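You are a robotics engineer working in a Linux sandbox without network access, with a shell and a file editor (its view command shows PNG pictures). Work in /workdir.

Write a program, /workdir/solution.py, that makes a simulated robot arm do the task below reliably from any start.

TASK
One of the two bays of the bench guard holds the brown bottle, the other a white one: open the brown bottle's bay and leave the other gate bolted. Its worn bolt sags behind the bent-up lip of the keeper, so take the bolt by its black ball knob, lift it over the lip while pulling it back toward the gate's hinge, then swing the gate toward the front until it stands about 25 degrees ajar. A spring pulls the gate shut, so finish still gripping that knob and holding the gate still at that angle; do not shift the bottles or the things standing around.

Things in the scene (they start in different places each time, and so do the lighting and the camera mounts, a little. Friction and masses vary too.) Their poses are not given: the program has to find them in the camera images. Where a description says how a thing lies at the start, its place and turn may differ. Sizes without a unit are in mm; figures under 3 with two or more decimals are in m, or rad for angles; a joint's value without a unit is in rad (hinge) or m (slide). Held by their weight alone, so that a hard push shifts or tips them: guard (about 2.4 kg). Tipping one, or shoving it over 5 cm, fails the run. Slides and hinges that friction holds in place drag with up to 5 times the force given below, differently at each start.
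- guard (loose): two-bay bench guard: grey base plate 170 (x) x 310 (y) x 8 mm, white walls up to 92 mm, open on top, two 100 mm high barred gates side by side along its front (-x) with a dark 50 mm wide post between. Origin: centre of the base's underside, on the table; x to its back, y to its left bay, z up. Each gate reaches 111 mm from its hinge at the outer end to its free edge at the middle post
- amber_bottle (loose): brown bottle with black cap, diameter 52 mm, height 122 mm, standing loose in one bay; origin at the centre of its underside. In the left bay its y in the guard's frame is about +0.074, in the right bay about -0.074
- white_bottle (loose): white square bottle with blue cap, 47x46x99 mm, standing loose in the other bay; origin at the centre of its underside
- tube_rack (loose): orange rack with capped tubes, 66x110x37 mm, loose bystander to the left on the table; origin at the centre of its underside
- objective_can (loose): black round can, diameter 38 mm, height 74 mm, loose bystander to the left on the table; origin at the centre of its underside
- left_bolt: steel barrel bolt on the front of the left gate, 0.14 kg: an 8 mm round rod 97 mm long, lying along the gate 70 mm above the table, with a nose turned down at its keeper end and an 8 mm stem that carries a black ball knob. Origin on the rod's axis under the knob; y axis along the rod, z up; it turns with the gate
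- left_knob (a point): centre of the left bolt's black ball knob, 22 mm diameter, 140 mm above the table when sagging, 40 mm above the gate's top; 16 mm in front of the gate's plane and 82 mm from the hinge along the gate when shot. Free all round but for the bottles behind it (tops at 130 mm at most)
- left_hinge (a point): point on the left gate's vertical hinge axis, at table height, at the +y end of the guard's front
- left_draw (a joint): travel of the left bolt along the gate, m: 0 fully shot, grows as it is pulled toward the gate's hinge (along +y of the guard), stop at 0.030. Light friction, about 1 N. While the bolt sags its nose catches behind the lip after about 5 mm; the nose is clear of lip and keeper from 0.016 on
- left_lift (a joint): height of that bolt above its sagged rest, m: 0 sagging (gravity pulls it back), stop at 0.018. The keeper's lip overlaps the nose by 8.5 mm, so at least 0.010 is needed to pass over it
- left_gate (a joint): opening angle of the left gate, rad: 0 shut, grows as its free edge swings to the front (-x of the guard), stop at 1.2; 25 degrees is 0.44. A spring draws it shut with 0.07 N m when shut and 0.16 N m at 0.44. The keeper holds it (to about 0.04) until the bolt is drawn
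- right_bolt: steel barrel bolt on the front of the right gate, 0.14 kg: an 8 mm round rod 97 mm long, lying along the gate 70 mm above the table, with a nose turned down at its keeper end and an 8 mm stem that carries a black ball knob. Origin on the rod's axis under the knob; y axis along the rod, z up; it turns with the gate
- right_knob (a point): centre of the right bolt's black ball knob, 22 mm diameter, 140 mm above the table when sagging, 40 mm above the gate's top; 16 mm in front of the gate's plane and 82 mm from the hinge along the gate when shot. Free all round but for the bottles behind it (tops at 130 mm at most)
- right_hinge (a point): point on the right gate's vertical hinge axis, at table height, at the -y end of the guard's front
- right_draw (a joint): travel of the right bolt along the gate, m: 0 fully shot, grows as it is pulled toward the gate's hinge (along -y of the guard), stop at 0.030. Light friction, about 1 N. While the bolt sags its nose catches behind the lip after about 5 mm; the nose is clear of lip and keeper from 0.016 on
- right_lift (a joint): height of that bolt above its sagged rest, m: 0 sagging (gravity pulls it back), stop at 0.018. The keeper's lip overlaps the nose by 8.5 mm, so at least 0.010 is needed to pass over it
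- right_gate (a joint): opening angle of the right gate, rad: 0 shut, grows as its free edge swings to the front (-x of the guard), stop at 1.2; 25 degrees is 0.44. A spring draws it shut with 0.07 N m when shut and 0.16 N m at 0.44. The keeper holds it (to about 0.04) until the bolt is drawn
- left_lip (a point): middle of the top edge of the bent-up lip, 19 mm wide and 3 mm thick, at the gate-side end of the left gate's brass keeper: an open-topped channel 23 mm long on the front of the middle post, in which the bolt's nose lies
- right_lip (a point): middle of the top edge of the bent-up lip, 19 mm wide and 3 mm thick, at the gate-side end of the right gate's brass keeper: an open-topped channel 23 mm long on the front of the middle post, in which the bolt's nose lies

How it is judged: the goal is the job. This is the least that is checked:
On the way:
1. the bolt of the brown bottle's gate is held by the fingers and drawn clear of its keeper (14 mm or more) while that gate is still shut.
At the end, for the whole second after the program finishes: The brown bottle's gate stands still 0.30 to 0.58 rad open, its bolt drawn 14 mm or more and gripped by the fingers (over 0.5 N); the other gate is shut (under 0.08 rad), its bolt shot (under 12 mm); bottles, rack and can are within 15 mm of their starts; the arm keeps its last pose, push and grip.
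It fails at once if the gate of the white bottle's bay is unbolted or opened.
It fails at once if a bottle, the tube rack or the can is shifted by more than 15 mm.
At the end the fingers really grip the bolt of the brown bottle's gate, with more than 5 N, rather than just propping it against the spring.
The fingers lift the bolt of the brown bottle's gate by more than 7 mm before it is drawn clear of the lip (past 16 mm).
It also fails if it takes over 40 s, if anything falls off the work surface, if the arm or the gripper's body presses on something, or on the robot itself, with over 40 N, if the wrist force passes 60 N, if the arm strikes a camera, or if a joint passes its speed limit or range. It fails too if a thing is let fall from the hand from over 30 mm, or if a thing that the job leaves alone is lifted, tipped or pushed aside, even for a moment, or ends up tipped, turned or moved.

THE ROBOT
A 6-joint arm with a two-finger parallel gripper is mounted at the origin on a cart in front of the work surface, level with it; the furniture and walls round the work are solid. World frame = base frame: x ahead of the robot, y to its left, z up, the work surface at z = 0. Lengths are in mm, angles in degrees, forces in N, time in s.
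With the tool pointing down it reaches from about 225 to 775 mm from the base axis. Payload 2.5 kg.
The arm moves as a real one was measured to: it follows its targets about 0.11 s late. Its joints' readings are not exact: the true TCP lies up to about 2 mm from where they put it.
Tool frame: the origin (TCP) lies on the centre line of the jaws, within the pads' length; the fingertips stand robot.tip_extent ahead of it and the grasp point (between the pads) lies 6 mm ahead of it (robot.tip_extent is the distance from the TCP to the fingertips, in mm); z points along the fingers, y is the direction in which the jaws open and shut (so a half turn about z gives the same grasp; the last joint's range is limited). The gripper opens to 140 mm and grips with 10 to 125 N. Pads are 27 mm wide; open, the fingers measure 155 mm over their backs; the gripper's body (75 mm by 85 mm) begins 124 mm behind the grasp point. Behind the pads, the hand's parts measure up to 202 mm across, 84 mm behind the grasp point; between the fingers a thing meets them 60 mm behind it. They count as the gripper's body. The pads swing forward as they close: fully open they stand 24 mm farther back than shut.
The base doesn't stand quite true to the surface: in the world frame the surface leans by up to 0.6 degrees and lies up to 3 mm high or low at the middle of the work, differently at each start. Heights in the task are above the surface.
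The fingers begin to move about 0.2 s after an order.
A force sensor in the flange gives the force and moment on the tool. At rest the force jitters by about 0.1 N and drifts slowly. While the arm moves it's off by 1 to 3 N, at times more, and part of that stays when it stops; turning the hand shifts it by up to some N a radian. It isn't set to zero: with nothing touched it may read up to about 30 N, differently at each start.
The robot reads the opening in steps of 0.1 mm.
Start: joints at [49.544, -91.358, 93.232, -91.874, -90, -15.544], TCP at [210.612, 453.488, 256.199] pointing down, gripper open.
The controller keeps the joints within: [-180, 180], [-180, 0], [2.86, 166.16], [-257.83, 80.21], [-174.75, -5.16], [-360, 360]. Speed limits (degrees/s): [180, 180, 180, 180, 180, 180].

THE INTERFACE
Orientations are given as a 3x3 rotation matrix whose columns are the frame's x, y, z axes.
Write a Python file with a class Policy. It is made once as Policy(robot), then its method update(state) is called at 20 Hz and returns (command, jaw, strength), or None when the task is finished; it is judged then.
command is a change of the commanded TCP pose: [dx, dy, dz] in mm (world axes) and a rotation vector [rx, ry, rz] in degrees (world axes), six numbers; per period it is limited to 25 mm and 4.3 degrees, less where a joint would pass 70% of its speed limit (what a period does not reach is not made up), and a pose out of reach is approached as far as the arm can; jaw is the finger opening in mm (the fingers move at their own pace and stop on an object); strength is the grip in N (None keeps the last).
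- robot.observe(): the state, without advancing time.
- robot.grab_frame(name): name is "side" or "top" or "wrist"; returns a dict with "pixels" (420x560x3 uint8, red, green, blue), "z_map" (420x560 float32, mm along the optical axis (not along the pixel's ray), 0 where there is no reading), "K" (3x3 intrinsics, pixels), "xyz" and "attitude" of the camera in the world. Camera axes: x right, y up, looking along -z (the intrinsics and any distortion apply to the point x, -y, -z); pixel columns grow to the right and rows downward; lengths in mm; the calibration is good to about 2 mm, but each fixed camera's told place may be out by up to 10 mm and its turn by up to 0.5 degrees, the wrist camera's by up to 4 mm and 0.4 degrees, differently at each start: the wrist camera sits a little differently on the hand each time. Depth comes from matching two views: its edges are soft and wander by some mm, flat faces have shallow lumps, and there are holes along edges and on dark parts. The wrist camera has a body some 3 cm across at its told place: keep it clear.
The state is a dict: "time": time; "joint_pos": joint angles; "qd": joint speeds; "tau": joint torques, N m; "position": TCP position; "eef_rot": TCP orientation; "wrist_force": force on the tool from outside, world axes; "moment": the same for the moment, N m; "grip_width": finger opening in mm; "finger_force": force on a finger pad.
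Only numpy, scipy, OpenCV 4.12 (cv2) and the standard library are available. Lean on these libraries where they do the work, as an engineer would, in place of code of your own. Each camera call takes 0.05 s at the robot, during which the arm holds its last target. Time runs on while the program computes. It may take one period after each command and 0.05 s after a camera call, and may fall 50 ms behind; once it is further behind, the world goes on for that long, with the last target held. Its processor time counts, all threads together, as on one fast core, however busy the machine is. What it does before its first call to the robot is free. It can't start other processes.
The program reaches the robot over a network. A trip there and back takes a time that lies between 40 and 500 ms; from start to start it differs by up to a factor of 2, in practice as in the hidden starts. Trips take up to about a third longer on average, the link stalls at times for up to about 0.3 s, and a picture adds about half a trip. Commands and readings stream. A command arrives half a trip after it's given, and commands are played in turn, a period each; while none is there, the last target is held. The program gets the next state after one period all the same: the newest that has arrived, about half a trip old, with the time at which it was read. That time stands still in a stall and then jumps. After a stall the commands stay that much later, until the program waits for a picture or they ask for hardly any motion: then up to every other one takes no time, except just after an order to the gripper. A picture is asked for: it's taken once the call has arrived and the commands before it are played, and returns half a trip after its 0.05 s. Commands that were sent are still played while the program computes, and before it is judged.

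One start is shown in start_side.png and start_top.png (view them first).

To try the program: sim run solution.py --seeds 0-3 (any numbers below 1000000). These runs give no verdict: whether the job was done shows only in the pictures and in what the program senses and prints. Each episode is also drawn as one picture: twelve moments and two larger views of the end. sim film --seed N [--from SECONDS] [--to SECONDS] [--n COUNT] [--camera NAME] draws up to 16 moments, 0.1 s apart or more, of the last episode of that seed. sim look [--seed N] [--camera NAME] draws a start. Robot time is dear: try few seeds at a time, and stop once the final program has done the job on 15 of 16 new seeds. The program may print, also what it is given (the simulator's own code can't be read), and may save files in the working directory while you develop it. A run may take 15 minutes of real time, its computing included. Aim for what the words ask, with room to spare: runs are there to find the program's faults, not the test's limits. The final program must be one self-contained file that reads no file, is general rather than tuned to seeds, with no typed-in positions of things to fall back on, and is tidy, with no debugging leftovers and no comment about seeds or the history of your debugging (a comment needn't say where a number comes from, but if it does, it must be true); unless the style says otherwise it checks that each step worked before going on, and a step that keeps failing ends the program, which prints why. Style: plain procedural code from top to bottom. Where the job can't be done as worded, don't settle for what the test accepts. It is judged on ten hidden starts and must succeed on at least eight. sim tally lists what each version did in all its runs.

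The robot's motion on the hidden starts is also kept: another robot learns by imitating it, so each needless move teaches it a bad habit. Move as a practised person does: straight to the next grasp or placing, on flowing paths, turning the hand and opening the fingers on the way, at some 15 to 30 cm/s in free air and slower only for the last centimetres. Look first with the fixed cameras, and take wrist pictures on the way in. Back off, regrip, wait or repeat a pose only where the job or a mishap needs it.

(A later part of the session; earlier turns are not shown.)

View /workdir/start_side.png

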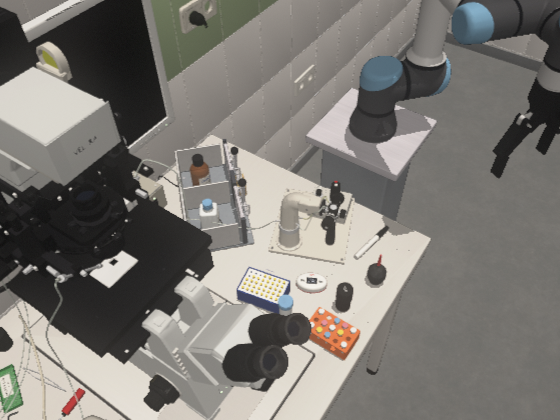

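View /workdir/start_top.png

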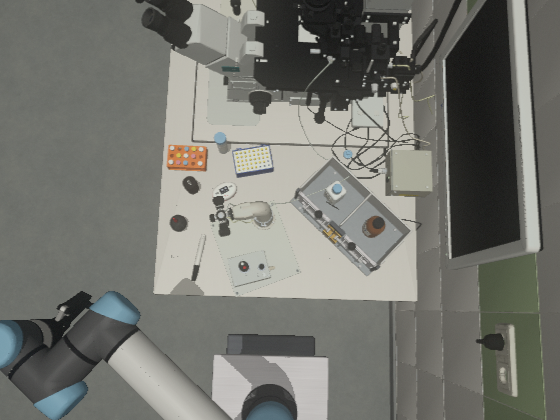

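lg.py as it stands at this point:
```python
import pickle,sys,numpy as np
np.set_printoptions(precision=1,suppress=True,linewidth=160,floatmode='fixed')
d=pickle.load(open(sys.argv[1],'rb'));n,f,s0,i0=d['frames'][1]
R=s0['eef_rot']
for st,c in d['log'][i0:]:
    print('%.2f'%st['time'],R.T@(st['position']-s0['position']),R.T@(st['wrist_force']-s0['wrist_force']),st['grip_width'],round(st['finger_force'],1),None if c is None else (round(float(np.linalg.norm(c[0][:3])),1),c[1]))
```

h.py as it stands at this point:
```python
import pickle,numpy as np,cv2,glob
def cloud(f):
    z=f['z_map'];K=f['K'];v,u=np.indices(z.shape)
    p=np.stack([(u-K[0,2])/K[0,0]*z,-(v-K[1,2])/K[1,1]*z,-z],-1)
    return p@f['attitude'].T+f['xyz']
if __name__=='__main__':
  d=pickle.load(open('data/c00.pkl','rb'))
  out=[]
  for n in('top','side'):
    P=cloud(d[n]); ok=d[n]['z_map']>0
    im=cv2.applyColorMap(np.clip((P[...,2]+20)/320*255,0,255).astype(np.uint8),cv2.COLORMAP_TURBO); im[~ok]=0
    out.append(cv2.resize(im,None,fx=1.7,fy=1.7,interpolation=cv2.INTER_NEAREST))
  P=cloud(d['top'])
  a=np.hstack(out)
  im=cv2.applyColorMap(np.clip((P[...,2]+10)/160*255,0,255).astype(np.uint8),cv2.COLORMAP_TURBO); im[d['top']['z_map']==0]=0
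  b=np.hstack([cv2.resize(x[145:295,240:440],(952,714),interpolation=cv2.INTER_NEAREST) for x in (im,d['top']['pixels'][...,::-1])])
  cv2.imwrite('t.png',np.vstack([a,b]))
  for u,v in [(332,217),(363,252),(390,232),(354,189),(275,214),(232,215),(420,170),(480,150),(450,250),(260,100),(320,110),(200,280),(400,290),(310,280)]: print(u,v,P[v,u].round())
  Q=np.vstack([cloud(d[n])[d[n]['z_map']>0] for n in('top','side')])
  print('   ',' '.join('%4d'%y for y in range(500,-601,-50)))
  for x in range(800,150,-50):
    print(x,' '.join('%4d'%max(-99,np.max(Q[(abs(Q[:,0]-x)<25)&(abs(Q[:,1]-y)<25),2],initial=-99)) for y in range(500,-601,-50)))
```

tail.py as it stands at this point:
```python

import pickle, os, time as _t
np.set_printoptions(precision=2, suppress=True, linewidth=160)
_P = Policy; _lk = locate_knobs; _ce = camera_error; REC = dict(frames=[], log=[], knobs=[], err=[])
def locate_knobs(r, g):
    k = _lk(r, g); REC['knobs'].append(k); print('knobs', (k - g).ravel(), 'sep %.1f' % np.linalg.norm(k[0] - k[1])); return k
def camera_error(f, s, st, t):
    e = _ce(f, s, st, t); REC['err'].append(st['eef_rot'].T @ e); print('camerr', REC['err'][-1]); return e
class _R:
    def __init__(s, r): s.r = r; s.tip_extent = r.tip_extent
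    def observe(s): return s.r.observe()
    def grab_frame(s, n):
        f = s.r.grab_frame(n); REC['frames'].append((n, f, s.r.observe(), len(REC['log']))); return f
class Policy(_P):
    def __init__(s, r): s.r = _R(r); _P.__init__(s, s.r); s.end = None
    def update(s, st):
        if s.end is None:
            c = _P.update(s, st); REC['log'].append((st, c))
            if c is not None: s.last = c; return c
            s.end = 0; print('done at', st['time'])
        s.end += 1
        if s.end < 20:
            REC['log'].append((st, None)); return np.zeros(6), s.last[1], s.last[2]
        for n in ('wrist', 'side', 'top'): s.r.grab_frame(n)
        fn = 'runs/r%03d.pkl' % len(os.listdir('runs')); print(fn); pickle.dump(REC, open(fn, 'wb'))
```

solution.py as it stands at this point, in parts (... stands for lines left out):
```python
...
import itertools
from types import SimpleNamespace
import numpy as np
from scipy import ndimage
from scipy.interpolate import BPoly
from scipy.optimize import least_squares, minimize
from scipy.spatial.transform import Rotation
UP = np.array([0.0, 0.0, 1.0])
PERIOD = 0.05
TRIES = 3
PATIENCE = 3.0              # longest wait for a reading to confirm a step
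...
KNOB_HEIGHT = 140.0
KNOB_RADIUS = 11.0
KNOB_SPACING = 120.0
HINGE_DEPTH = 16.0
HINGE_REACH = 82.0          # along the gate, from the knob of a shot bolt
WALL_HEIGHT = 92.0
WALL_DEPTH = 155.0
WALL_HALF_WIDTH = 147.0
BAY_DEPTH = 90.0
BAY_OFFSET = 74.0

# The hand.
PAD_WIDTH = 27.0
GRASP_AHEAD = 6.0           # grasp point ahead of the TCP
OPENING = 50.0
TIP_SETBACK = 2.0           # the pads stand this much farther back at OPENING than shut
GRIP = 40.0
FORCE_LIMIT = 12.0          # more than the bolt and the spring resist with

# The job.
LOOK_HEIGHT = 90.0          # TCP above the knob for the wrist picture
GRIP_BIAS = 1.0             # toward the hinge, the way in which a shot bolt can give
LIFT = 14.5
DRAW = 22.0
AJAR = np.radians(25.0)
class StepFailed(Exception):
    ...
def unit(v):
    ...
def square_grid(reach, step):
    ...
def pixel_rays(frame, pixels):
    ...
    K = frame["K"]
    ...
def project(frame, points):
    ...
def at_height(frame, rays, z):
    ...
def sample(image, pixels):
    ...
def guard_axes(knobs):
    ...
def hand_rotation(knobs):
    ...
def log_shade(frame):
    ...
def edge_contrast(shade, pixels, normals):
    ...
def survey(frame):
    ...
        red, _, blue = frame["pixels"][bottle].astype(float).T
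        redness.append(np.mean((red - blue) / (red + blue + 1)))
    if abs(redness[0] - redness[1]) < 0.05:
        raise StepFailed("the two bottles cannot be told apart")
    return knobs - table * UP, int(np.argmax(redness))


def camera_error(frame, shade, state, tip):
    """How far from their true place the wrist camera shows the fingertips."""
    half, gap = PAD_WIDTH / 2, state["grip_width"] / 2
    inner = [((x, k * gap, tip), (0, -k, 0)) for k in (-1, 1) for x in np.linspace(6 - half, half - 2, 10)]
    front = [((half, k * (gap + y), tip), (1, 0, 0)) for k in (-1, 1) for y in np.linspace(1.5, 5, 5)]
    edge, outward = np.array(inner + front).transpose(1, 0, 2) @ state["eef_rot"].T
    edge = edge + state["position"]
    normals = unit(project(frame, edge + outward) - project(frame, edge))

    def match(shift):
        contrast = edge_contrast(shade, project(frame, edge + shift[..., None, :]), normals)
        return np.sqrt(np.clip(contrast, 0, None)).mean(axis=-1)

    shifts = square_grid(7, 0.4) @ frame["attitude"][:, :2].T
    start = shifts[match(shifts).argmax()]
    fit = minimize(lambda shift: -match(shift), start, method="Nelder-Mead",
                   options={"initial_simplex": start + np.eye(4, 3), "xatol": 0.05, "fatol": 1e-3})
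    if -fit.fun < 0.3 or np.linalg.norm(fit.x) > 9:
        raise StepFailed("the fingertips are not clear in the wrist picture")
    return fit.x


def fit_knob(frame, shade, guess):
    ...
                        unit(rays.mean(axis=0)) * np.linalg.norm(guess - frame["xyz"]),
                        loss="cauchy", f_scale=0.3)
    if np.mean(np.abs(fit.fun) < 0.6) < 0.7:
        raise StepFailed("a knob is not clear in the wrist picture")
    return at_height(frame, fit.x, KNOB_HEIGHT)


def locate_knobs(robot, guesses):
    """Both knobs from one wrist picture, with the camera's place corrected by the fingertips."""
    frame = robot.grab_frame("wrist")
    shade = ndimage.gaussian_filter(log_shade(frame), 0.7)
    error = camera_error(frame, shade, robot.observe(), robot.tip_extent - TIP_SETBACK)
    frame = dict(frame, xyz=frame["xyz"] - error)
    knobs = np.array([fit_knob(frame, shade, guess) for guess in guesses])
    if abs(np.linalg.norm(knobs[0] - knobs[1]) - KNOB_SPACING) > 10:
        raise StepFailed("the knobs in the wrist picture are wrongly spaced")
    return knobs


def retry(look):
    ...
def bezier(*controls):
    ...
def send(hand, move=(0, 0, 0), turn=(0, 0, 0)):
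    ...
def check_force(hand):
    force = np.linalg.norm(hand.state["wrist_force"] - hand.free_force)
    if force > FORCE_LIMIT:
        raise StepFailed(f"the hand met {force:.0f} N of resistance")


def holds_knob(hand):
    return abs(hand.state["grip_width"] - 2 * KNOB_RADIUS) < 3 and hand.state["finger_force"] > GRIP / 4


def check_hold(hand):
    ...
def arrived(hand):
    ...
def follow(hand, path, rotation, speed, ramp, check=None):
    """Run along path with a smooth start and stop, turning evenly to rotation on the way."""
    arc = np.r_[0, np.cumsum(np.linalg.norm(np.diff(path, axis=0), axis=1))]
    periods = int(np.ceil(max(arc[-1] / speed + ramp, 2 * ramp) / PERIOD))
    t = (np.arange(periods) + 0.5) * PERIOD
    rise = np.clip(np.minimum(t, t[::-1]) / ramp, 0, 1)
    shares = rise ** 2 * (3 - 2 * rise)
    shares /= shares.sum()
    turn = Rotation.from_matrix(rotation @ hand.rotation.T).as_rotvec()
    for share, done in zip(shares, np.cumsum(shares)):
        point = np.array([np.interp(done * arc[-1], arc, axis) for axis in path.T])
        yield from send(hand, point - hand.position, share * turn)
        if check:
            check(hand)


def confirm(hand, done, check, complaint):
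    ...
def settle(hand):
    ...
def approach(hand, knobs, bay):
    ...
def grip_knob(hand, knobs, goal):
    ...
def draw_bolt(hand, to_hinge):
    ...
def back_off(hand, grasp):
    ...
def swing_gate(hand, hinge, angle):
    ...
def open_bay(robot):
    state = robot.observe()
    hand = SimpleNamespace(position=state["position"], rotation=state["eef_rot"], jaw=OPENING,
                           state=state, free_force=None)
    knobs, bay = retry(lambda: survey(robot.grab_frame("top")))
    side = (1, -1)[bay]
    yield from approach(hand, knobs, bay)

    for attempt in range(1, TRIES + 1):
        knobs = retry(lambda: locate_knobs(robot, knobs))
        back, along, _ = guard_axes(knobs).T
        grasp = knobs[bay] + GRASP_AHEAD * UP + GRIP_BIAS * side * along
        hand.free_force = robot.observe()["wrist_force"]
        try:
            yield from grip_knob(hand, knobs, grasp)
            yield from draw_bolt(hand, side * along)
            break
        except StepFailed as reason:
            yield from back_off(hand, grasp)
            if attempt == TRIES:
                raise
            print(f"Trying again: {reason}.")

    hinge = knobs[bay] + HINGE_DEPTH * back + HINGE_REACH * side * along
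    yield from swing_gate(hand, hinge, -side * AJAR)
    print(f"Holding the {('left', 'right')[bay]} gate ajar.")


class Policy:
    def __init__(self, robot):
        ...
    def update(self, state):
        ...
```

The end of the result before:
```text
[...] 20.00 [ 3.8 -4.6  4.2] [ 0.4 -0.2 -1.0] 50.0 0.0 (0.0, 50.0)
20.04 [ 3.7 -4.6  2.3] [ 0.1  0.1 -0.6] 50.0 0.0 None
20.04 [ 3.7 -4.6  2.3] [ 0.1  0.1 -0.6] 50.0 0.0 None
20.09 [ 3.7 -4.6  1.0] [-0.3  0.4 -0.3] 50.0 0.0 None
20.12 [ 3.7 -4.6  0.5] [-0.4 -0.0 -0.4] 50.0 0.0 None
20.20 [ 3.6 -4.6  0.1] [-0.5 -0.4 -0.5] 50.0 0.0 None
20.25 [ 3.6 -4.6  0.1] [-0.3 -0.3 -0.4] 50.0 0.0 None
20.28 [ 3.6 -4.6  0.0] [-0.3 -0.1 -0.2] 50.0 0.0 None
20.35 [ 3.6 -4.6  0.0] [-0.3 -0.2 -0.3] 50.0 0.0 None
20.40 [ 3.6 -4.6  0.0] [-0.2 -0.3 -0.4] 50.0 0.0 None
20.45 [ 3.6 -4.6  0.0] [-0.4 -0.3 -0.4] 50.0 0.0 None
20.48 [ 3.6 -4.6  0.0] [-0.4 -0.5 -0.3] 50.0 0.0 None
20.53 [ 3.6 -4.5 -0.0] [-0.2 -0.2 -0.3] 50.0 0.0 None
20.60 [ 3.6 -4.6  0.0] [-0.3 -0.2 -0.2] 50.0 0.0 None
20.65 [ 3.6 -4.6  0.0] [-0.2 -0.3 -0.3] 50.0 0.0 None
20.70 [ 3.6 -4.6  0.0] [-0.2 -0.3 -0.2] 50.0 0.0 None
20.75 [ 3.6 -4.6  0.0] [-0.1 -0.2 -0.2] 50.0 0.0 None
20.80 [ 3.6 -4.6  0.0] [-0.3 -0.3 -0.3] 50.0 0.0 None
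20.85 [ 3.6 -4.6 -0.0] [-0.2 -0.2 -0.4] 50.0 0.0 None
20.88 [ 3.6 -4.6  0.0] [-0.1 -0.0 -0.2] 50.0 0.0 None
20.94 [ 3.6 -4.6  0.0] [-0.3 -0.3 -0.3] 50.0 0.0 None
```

```bash
cd /workdir; python - <<'E'
s=open('solution.py').read()
s=s.replace('''FORCE_LIMIT = 12.0          # more than the bolt and the spring resist with
''','''HELD_WIDTH = (15.0, 24.0)   # opening read with the knob between the pads, which give a little
SIDE_FORCE_LIMIT = 11.0     # more than the bolt and the spring resist with
VERTICAL_FORCE_LIMIT = 18.0
''')
s=s.replace('''    force = np.linalg.norm(hand.state["wrist_force"] - hand.free_force)
    if force > FORCE_LIMIT:
        raise StepFailed(f"the hand met {force:.0f} N of resistance")
''','''    force = hand.state["wrist_force"] - hand.free_force
    if np.linalg.norm(force[:2]) > SIDE_FORCE_LIMIT or abs(force[2]) > VERTICAL_FORCE_LIMIT:
        raise StepFailed(f"the hand met {np.linalg.norm(force):.0f} N of resistance")
''')
s=s.replace('''abs(hand.state["grip_width"] - 2 * KNOB_RADIUS) < 3 and''','''HELD_WIDTH[0] < hand.state["grip_width"] < HELD_WIDTH[1] and''')
open('solution.py','w').write(s)
E
cat solution.py tail.py > dev.py; sim run dev.py --seeds 4-5;  python lg.py runs/r002.pkl | tail -n +25 | awk 'NR%2'; python lg.py runs/r003.pkl | tail -n +25| awk 'NR%2'
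```

```text
seed 4: ran (11.23 s, 0.16 s of it while the program computed)
  peaks (forces smoothed over 0.04 s; joint_speed as a share of its limit): {'wrist_N': 4.8, 'joint_speed': 0.26}
  printed:
    camerr [ 1.41  0.7  -0.14]
    knobs [10.04 -2.6   0.    9.42 -6.16  0.  ] sep 122.9
    Holding the right gate ajar.
    done at 8.2083
    runs/r003.pkl
seed 5: ran (10.74 s, 0.13 s of it while the program computed)
  peaks (forces smoothed over 0.04 s; joint_speed as a share of its limit): {'wrist_N': 5.09, 'joint_speed': 0.23}
  printed:
    camerr [ 4.15  1.78 -3.15]
    knobs [ 4.6  -1.42 -0.    4.63 -2.99 -0.  ] sep 118.0
    Holding the left gate ajar.
    done at 7.8
    runs/r002.pkl
seed 4 drawn, picture: /workdir/pics/film_16_4.png
seed 5 drawn, picture: /workdir/pics/film_16_5.png
2 run
4.75 [ 4.2 -3.3 83.2] [-0.4 -0.4 -0.6] 50.0 0.0 (0.0, 0.0)
4.85 [ 4.3 -3.3 83.9] [-0.0 -0.2 -0.7] 50.0 0.0 (0.0, 0.0)
4.95 [ 4.3 -3.3 84.0] [-0.2 -0.3 -0.8] 31.875 0.0 (0.0, 0.0)
5.04 [ 4.4 -3.1 83.8] [-1.3  1.4 -4.4] 18.75 38.8 (0.3, 0.0)
5.15 [ 4.4 -3.1 83.8] [-1.4  1.5 -4.7] 18.75 38.9 (1.2, 0.0)
5.24 [ 4.4 -3.1 83.8] [-0.7  1.4 -3.0] 18.75 38.9 (1.9, 0.0)
5.35 [ 4.3 -3.1 83.1] [0.4 0.5 1.0] 18.75 38.9 (1.9, 0.0)
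5.45 [ 4.3 -3.2 80.7] [0.7 1.2 2.3] 18.75 38.9 (1.9, 0.0)
5.54 [ 4.3 -3.2 77.5] [0.6 2.9 1.5] 18.75 39.0 (1.9, 0.0)
5.65 [ 4.3 -4.1 73.7] [-0.3  5.4  1.7] 18.75 39.0 (1.9, 0.0)
5.75 [ 4.3 -6.8 71.3] [-0.3  4.3  0.7] 18.75 39.0 (1.9, 0.0)
5.84 [  4.3 -10.1  70.3] [-0.1  5.2  0.1] 18.75 39.0 (1.9, 0.0)
5.94 [  4.2 -13.9  69.9] [-0.7  4.8  1.1] 18.75 39.0 (1.2, 0.0)
6.05 [  4.2 -18.1  69.7] [0.8 4.2 1.0] 18.75 39.0 (0.3, 0.0)
6.15 [  4.2 -21.6  69.7] [0.2 4.8 0.6] 18.75 39.0 (0.0, 0.0)
6.25 [  4.1 -23.8  69.7] [0.3 4.5 0.8] 18.75 39.0 (0.0, 0.0)
6.35 [  4.1 -24.6  69.7] [0.5 4.7 0.7] 18.75 39.0 (0.2, 0.0)
6.45 [  4.2 -24.8  69.7] [0.2 4.7 0.8] 18.75 39.0 (0.7, 0.0)
6.53 [  4.1 -24.8  69.7] [0.1 4.5 0.8] 18.75 39.0 (1.3, 0.0)
6.64 [  3.7 -24.9  69.7] [0.7 4.6 0.6] 18.75 39.0 (1.6, 0.0)
6.75 [  2.2 -25.3  69.7] [1.6 5.0 0.2] 18.75 39.0 (1.7, 0.0)
6.84 [  0.1 -26.0  69.7] [1.1 4.7 1.7] 18.75 39.0 (1.7, 0.0)
6.95 [ -3.1 -27.2  69.7] [0.6 3.6 1.3] 18.75 39.0 (1.7, 0.0)
7.05 [ -6.1 -28.5  69.7] [1.0 4.9 0.4] 18.75 39.0 (1.7, 0.0)
7.15 [ -9.1 -30.0  69.7] [0.5 5.9 0.5] 18.75 39.0 (1.5, 0.0)
7.25 [-12.0 -31.6  69.7] [ 1.5  6.0 -0.2] 18.75 39.0 (1.0, 0.0)
7.34 [-14.6 -33.2  69.7] [ 0.7  5.9 -0.1] 18.75 39.0 (0.4, 0.0)
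7.44 [-16.9 -34.8  69.7] [0.9 6.1 0.0] 18.75 39.0 (0.0, 0.0)
7.55 [-18.6 -36.1  69.7] [0.5 6.0 0.5] 18.75 39.0 (0.0, 0.0)
7.64 [-19.2 -36.6  69.7] [1.0 5.7 0.9] 18.75 39.0 (0.0, 0.0)
7.74 [-19.4 -36.7  69.7] [0.7 6.1 0.8] 18.75 39.0 (0.0, 0.0)
7.80 [-19.4 -36.8  69.7] [0.6 6.1 0.5] 18.75 39.0 None
7.90 [-19.5 -36.8  69.7] [0.7 6.0 0.7] 18.75 39.0 None
8.00 [-19.4 -36.8  69.7] [0.8 6.1 0.8] 18.75 39.0 None
8.07 [-19.4 -36.8  69.7] [0.8 6.1 0.6] 18.75 39.0 None
8.10 [-19.4 -36.8  69.7] [0.8 5.9 0.8] 18.75 39.0 None
8.30 [-19.4 -36.8  69.7] [0.9 6.1 0.6] 18.75 39.0 None
8.39 [-19.4 -36.8  69.7] [0.8 6.0 0.7] 18.75 39.0 None
8.49 [-19.4 -36.8  69.7] [0.9 6.1 0.9] 18.75 39.0 None
8.59 [-19.4 -36.8  69.7] [0.7 6.1 0.6] 18.75 39.0 None
8.70 [-19.4 -36.8  69.7] [0.8 5.8 0.7] 18.75 39.0 None
4.90 [10.8 -2.1 78.7] [ 0.7 -0.2  0.8] 50.0 0.0 (0.0, 0.0)
4.99 [10.8 -2.2 82.6] [0.3 0.8 0.7] 50.0 0.0 (0.0, 0.0)
5.11 [10.8 -2.1 83.9] [-0.3  0.6  0.4] 50.0 0.0 (0.0, 0.0)
5.21 [10.9 -2.1 84.0] [-0.1  0.4  0.3] 33.875 0.0 (0.0, 0.0)
5.31 [11.0 -2.3 83.8] [-0.5 -0.4 -3.1] 19.0 38.8 (0.0, 0.0)
5.38 [11.0 -2.3 83.8] [-0.5 -0.5 -3.1] 19.0 38.8 (0.7, 0.0)
5.50 [11.0 -2.3 83.9] [-0.3 -0.5 -3.2] 19.0 38.8 (1.6, 0.0)
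5.61 [11.0 -2.3 83.8] [-0.4 -0.5 -3.0] 19.0 38.8 (1.9, 0.0)
5.71 [10.8 -2.3 83.7] [ 0.8 -0.8  1.5] 19.0 38.9 (1.9, 0.0)
5.81 [10.8 -2.3 82.3] [ 0.9 -1.0  2.0] 19.0 38.9 (1.9, 0.0)
5.91 [10.8 -2.2 79.3] [ 0.4 -0.8  2.2] 19.0 38.9 (1.9, 0.0)
6.00 [10.8 -2.0 75.9] [ 0.7 -3.3  2.8] 19.0 39.0 (1.9, 0.0)
6.09 [10.8 -0.7 72.8] [ 0.5 -4.0  2.5] 19.0 39.0 (1.9, 0.0)
6.21 [10.9  2.9 70.6] [ 0.5 -4.3  2.0] 19.0 39.0 (1.6, 0.0)
6.30 [10.9  6.3 70.0] [ 0.4 -3.0  1.5] 19.0 39.0 (0.7, 0.0)
6.39 [11.0  9.8 69.7] [ 0.8 -3.1  1.7] 19.0 39.0 (0.0, 0.0)
6.51 [11.1 14.3 69.6] [ 0.5 -3.7  2.1] 19.0 39.0 (0.0, 0.0)
6.59 [11.1 17.0 69.7] [-0.1 -3.1  1.6] 19.0 39.0 (0.0, 0.0)
6.70 [11.2 18.8 69.6] [ 1.1 -3.4  1.9] 19.0 39.0 (0.0, 0.0)
6.81 [11.2 19.3 69.6] [ 0.7 -3.7  1.6] 19.0 39.0 (0.4, 0.0)
6.91 [11.2 19.4 69.6] [ 0.8 -3.9  1.7] 19.0 39.0 (1.0, 0.0)
7.01 [11.0 19.4 69.6] [ 1.3 -3.9  1.6] 19.0 39.0 (1.5, 0.0)
7.10 [10.4 19.6 69.6] [ 1.1 -3.3  1.5] 19.0 39.0 (1.7, 0.0)
7.19 [ 9.0 20.1 69.6] [ 1.7 -3.5  1.9] 19.0 39.0 (1.7, 0.0)
7.29 [ 6.5 21.0 69.6] [ 2.2 -4.3  1.6] 19.0 39.0 (1.7, 0.0)
7.41 [ 3.0 22.5 69.6] [ 1.5 -2.9  2.6] 19.0 39.0 (1.7, 0.0)
7.51 [ 0.1 23.9 69.6] [ 1.2 -3.1  1.9] 19.0 39.0 (1.6, 0.0)
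7.61 [-2.8 25.5 69.6] [ 1.6 -3.4  1.8] 19.0 39.0 (1.3, 0.0)
7.71 [-5.6 27.3 69.5] [ 2.7 -3.9  1.1] 19.0 39.0 (0.7, 0.0)
7.81 [-8.1 29.1 69.5] [ 2.9 -3.4  2.1] 19.0 39.0 (0.2, 0.0)
7.90 [-10.0  30.6  69.5] [ 2.1 -3.5  1.7] 19.0 39.0 (0.0, 0.0)
8.01 [-11.2  31.7  69.5] [ 2.3 -3.1  1.7] 19.0 39.0 (0.0, 0.0)
8.11 [-11.6  32.0  69.5] [ 2.5 -2.5  2.0] 19.0 39.0 (0.0, 0.0)
8.21 [-11.7  32.1  69.5] [ 2.6 -3.0  2.1] 19.0 39.0 None
8.24 [-11.7  32.1  69.5] [ 2.6 -3.1  2.1] 19.0 39.0 None
8.36 [-11.7  32.1  69.5] [ 2.3 -3.1  1.9] 19.0 39.0 None
8.46 [-11.7  32.1  69.5] [ 2.5 -2.9  1.9] 19.0 39.0 None
8.56 [-11.8  32.1  69.5] [ 2.5 -3.0  2.0] 19.0 39.0 None
8.65 [-11.8  32.1  69.5] [ 2.5 -3.1  2.0] 19.0 39.0 None
8.74 [-11.8  32.1  69.5] [ 2.6 -3.0  2.1] 19.0 39.0 None
8.86 [-11.8  32.1  69.5] [ 2.7 -2.9  2.0] 19.0 39.0 None
8.96 [-11.7  32.1  69.5] [ 2.6 -2.9  1.9] 19.0 39.0 None
9.06 [-11.8  32.1  69.5] [ 2.5 -3.0  1.9] 19.0 39.0 None
```

View /workdir/pics/film_16_5.png

```bash
cd /workdir; python - <<'E'
import pickle,cv2,numpy as np
rows=[]
for r in (2,3):
    d=pickle.load(open('runs/r%03d.pkl'%r,'rb'));F=d['frames']
    rows.append(np.hstack([cv2.resize(F[-3][1]['pixels'][...,::-1],None,fx=1.8,fy=1.8,interpolation=cv2.INTER_CUBIC),cv2.resize(F[-2][1]['pixels'][80:269,140:350,::-1],None,fx=4,fy=4,interpolation=cv2.INTER_CUBIC)]))
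cv2.imwrite('w.png',np.vstack(rows))
E
```

View /workdir/w.png

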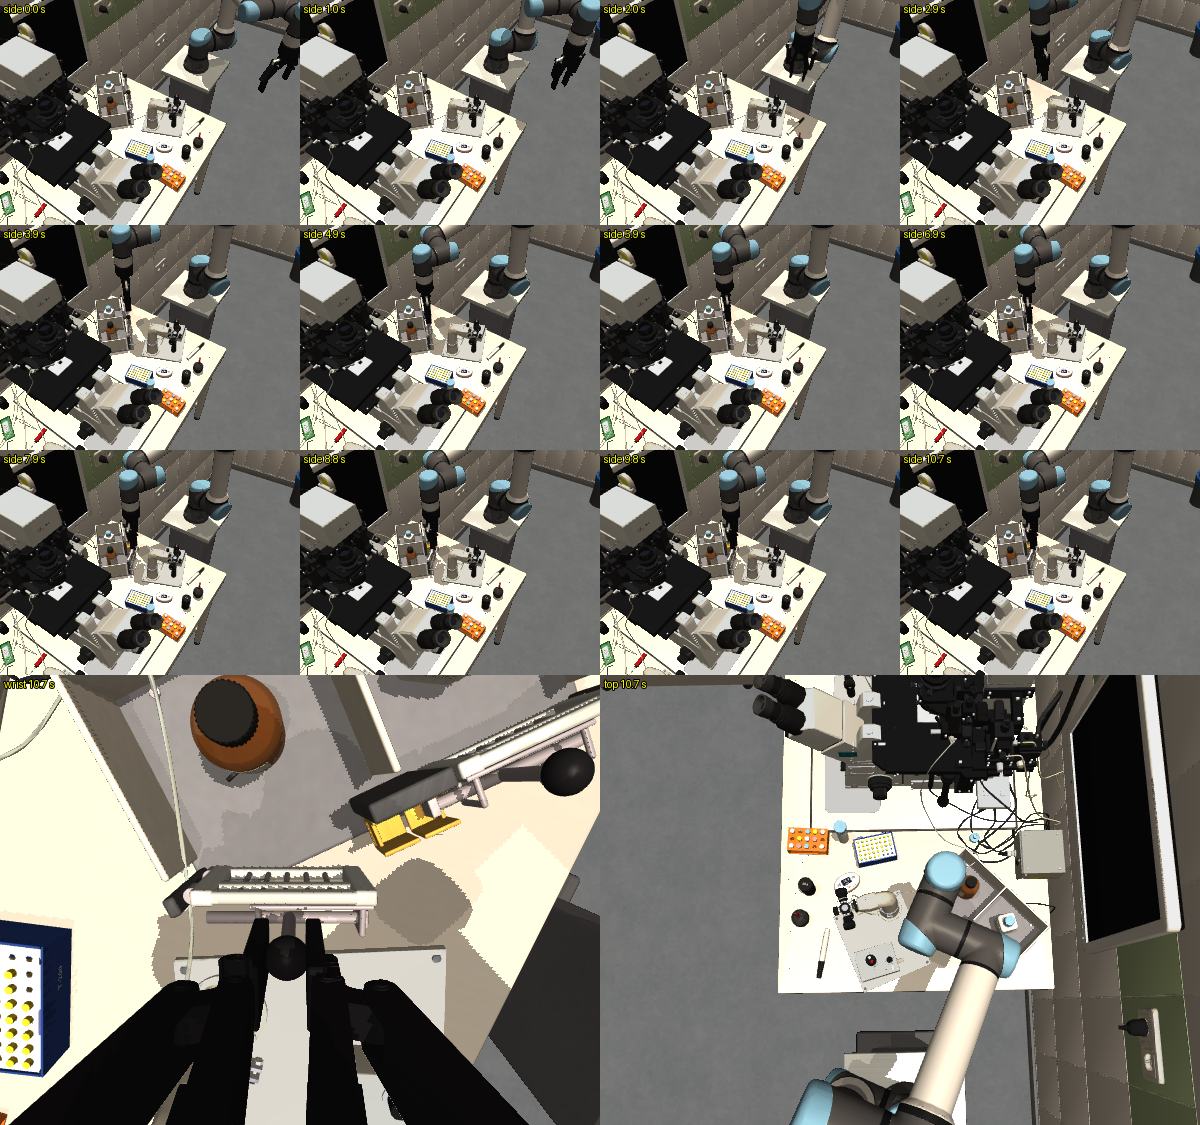

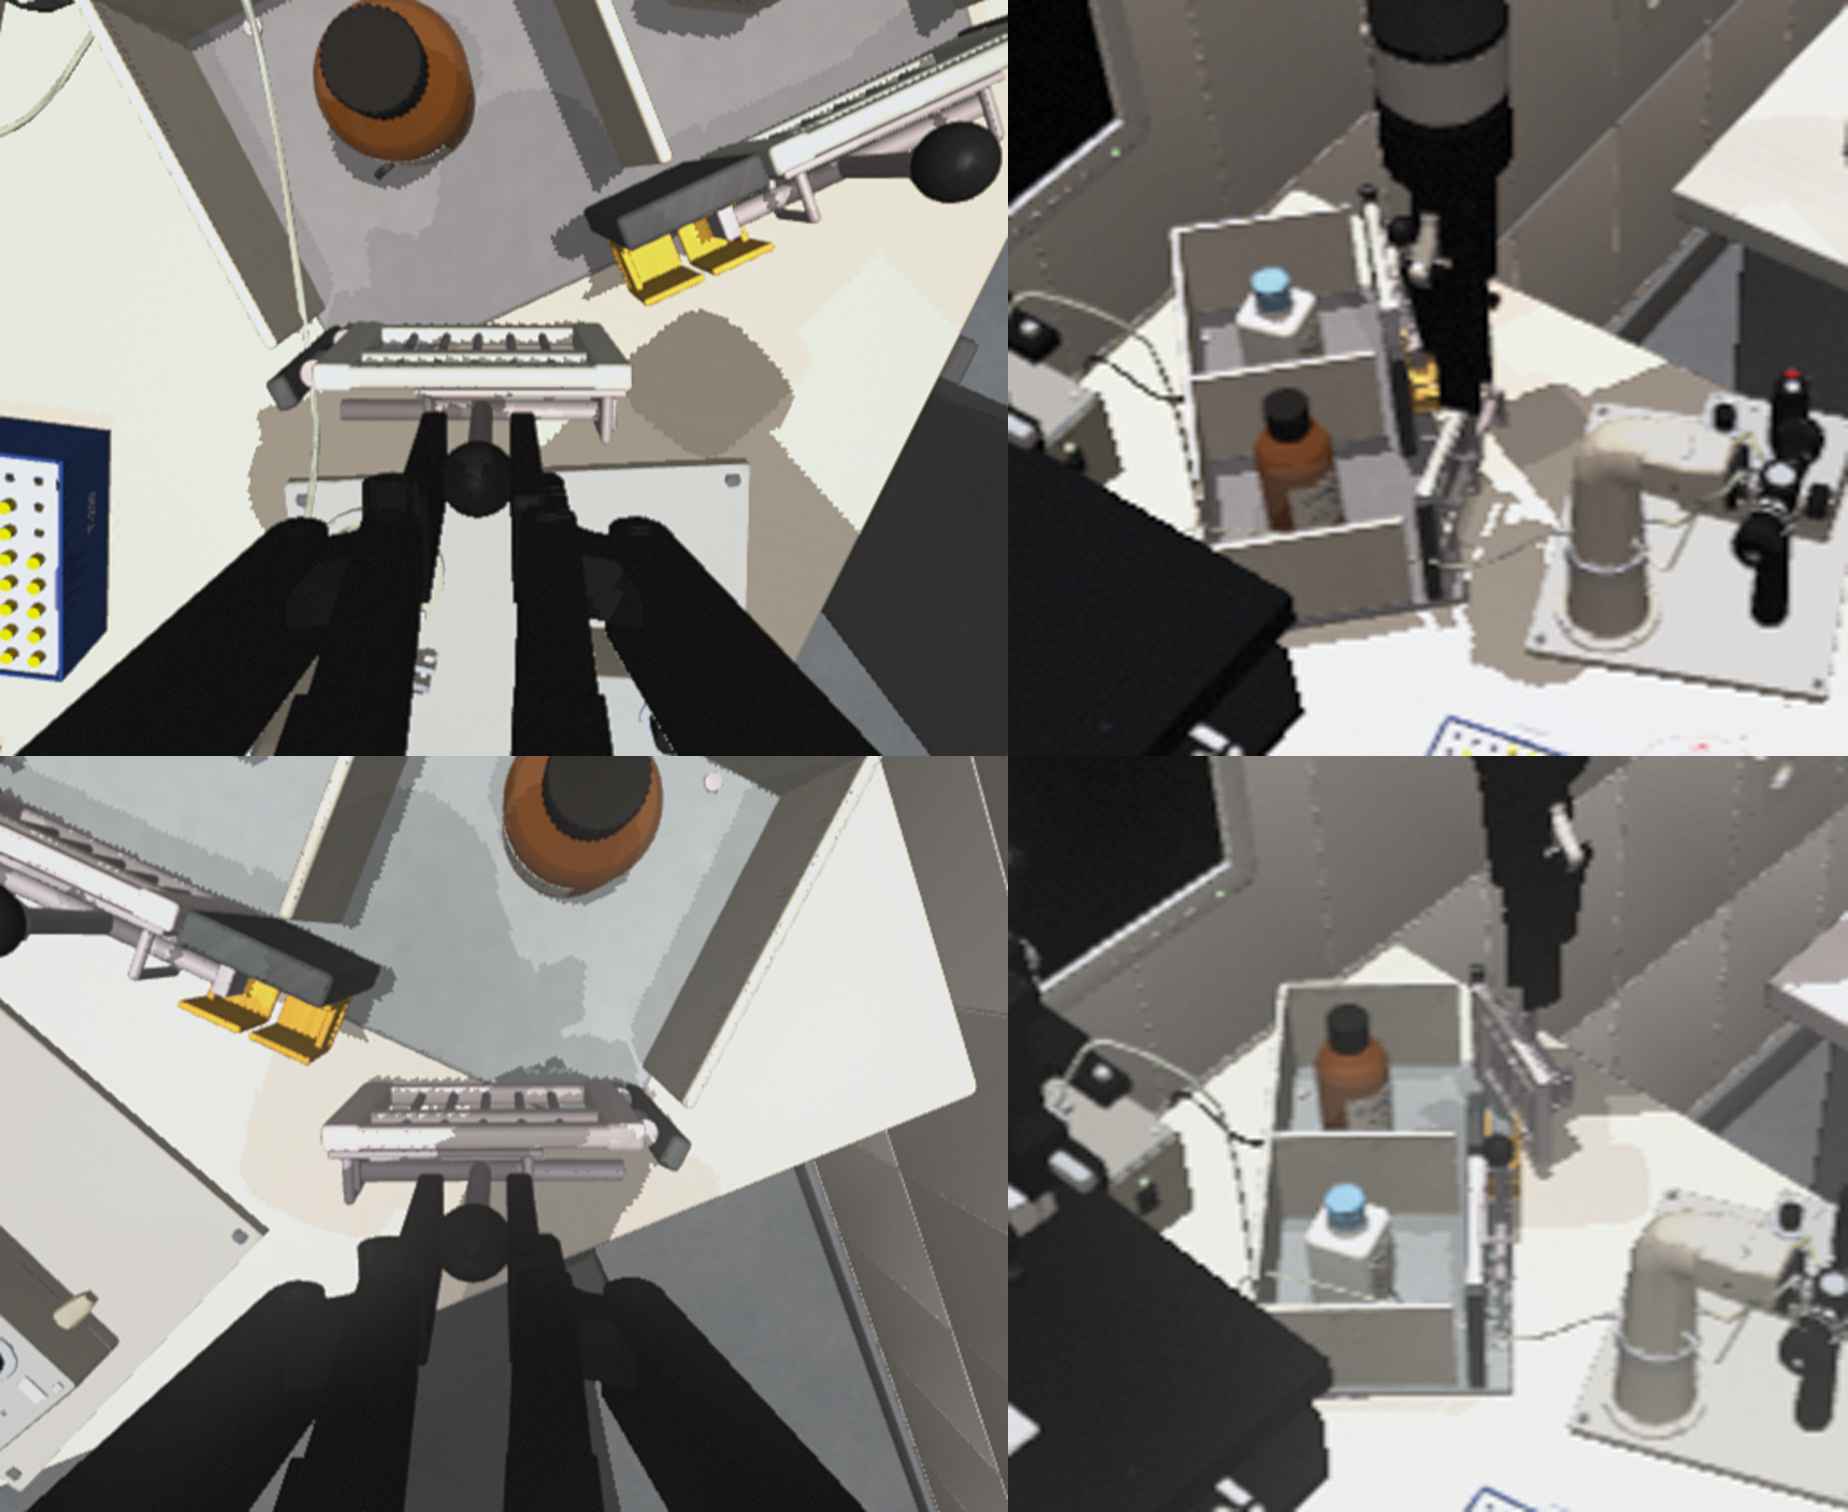

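```bash
cd /workdir; python - <<'E'
s=open('solution.py').read()
s=s.replace('def camera_error(frame, shade, state, tip):','def camera_error(frame, shade, hand, tip):')
s=s.replace('state["grip_width"] / 2\n','hand.jaw / 2\n')
s=s.replace('@ state["eef_rot"].T\n    edge = edge + state["position"]','@ hand.rotation.T\n    edge = edge + hand.position')
s=s.replace('def locate_knobs(robot, guesses):','def locate_knobs(robot, hand, guesses):')
s=s.replace('shade, robot.observe(), robot.tip','shade, hand, robot.tip')
s=s.replace('locate_knobs(robot, knobs)','locate_knobs(robot, hand, knobs)')
s=s.replace('# the pads stand this much','# the pads stand about this much')
s=s.replace('SIDE_FORCE_LIMIT = 11.0','SIDE_FORCE_LIMIT = 12.0')
open('solution.py','w').write(s)
t=open('tail.py').read()
t=t.replace('def locate_knobs(r, g)','def locate_knobs(r, h, g)').replace('_lk(r, g)','_lk(r, h, g)').replace("st['eef_rot'].T @ e","st.rotation.T @ e")
open('tail.py','w').write(t)
E
cat solution.py tail.py > dev.py; sim run dev.py --seeds 8-13 | grep -v drawn
cat > ev.py <<'E'
import pickle,sys,cv2,numpy as np
from solution import *
from h import cloud
np.set_printoptions(precision=1,suppress=True,linewidth=160)
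rows=[]
for r in sys.argv[1:]:
    d=pickle.load(open('runs/r%03d.pkl'%int(r),'rb'));F=d['frames'];K=d['knobs'][0];A=guard_axes(K);c=K.mean(0)
    y,x=np.meshgrid(np.arange(170,-170,-.55),np.arange(140,-70,-.55));ims=[]
    for n,f,st,i in (F[1],F[-3]):
        f=dict(f,xyz=f['xyz']-st['eef_rot']@d['err'][0])
        px=project(f,c+np.stack([x,y,x*0-40],-1)@A.T).astype(np.float32)
        ims.append(cv2.remap(f['pixels'][...,::-1].copy(),px,None,cv2.INTER_CUBIC))
    P=lambda x,y:(int((170-y)/.55),int((140-x)/.55))
    for im in ims:
        for s in(1,-1):
            for a,col in((0,(255,0,0)),(.3,(0,0,255)),(.436,(0,200,0)),(.58,(0,0,255))):
                cv2.line(im,P(16,s*142),P(16-125*np.sin(a),s*(142-125*np.cos(a))),col,1)
    rows.append(np.hstack(ims+[cv2.addWeighted(ims[0],.5,ims[1],.5,0)]))
    Q=cloud(F[0][1])[F[0][1]['z_map']>0];Q=Q[(Q[:,2]>165)&(Q[:,0]>380)&(Q[:,2]<260)]
    tips=np.array([s['position']+s['eef_rot']@[0,k*35,z] for s,_ in d['log'] for k in(-1,1) for z in(25,-30)])
    from scipy.spatial import cKDTree
    fr=np.array([s['wrist_force']-F[1][2]['wrist_force'] for s,_ in d['log'][F[1][3]:]])
    print(r,'clear %.0f'%cKDTree(Q).query(tips)[0].min(),'Fxy %.1f Fz %.1f'%(np.linalg.norm(fr[:,:2],axis=1).max(),abs(fr[:,2]).max()),d['log'][-1][0]['grip_width'],round(d['log'][-1][0]['finger_force'],1))
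cv2.imwrite('w.png',np.vstack(rows))
E
python ev.py 4 5 6 7 8 9
```

View /workdir/w.png

```text
seed 8: ran (11.47 s, 0.42 s of it while the program computed)
  peaks (forces smoothed over 0.04 s; joint_speed as a share of its limit): {'wrist_N': 5.42, 'joint_speed': 0.23}
  printed:
    camerr [ 0.08 -0.3  -5.98]
    knobs [ 1.25  3.46 -0.    2.63  3.43 -0.  ] sep 116.6
    Holding the left gate ajar.
    done at 8.5
    runs/r007.pkl
seed 9: ran (10.63 s, 0.12 s of it while the program computed)
  peaks (forces smoothed over 0.04 s; joint_speed as a share of its limit): {'wrist_N': 4.96, 'joint_speed': 0.22}
  printed:
    camerr [ 1.7   2.46 -3.97]
    knobs [-7.57 -5.2   0.   -7.77 -4.54  0.  ] sep 122.4
    Holding the left gate ajar.
    done at 7.7583
    runs/r005.pkl
seed 10: ran (10.95 s, 0.11 s of it while the program computed)
  peaks (forces smoothed over 0.04 s; joint_speed as a share of its limit): {'wrist_N': 4.77, 'joint_speed': 0.25}
  printed:
    camerr [-1.07 -2.01 -2.64]
    knobs [ 1.16 -6.18 -0.    3.81 -6.49 -0.  ] sep 119.6
    Holding the right gate ajar.
    done at 8.0833
    runs/r006.pkl
seed 11: ran (11.08 s, 0.19 s of it while the program computed)
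  peaks (forces smoothed over 0.04 s; joint_speed as a share of its limit): {'wrist_N': 4.87, 'joint_speed': 0.22}
  printed:
    camerr [-1.57  2.5  -3.56]
    knobs [13.21 -1.27  0.   15.55  2.22  0.  ] sep 116.6
    Holding the left gate ajar.
    done at 8.125
    runs/r004.pkl
seed 12: ran (11.08 s, 0.07 s of it while the program computed)
  peaks (forces smoothed over 0.04 s; joint_speed as a share of its limit): {'wrist_N': 5.99, 'joint_speed': 0.25}
  printed:
    camerr [ 2.15  0.21 -7.35]
    knobs [ -0.05  -9.9    0.     2.19 -10.31   0.  ] sep 122.7
    Holding the right gate ajar.
    done at 8.0
    runs/r008.pkl
seed 13: ran (11.27 s, 0.07 s of it while the program computed)
  peaks (forces smoothed over 0.04 s; joint_speed as a share of its limit): {'wrist_N': 6.12, 'joint_speed': 0.26}
  printed:
    camerr [ 1.47  3.1  -4.55]
    knobs [-6.57 -6.81  0.   -6.68 -6.67  0.  ] sep 121.9
    Holding the right gate ajar.
    done at 8.1167
    runs/r009.pkl
6 run
4 clear 80 Fxy 6.0 Fz 8.3 18.625 39.0
5 clear 78 Fxy 5.7 Fz 3.6 18.75 39.0
6 clear 132 Fxy 4.9 Fz 5.8 18.875 39.0
7 clear 88 Fxy 6.0 Fz 3.6 18.75 39.0
8 clear 127 Fxy 6.5 Fz 6.6 18.875 39.0
9 clear 147 Fxy 5.9 Fz 6.4 18.75 39.1
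```

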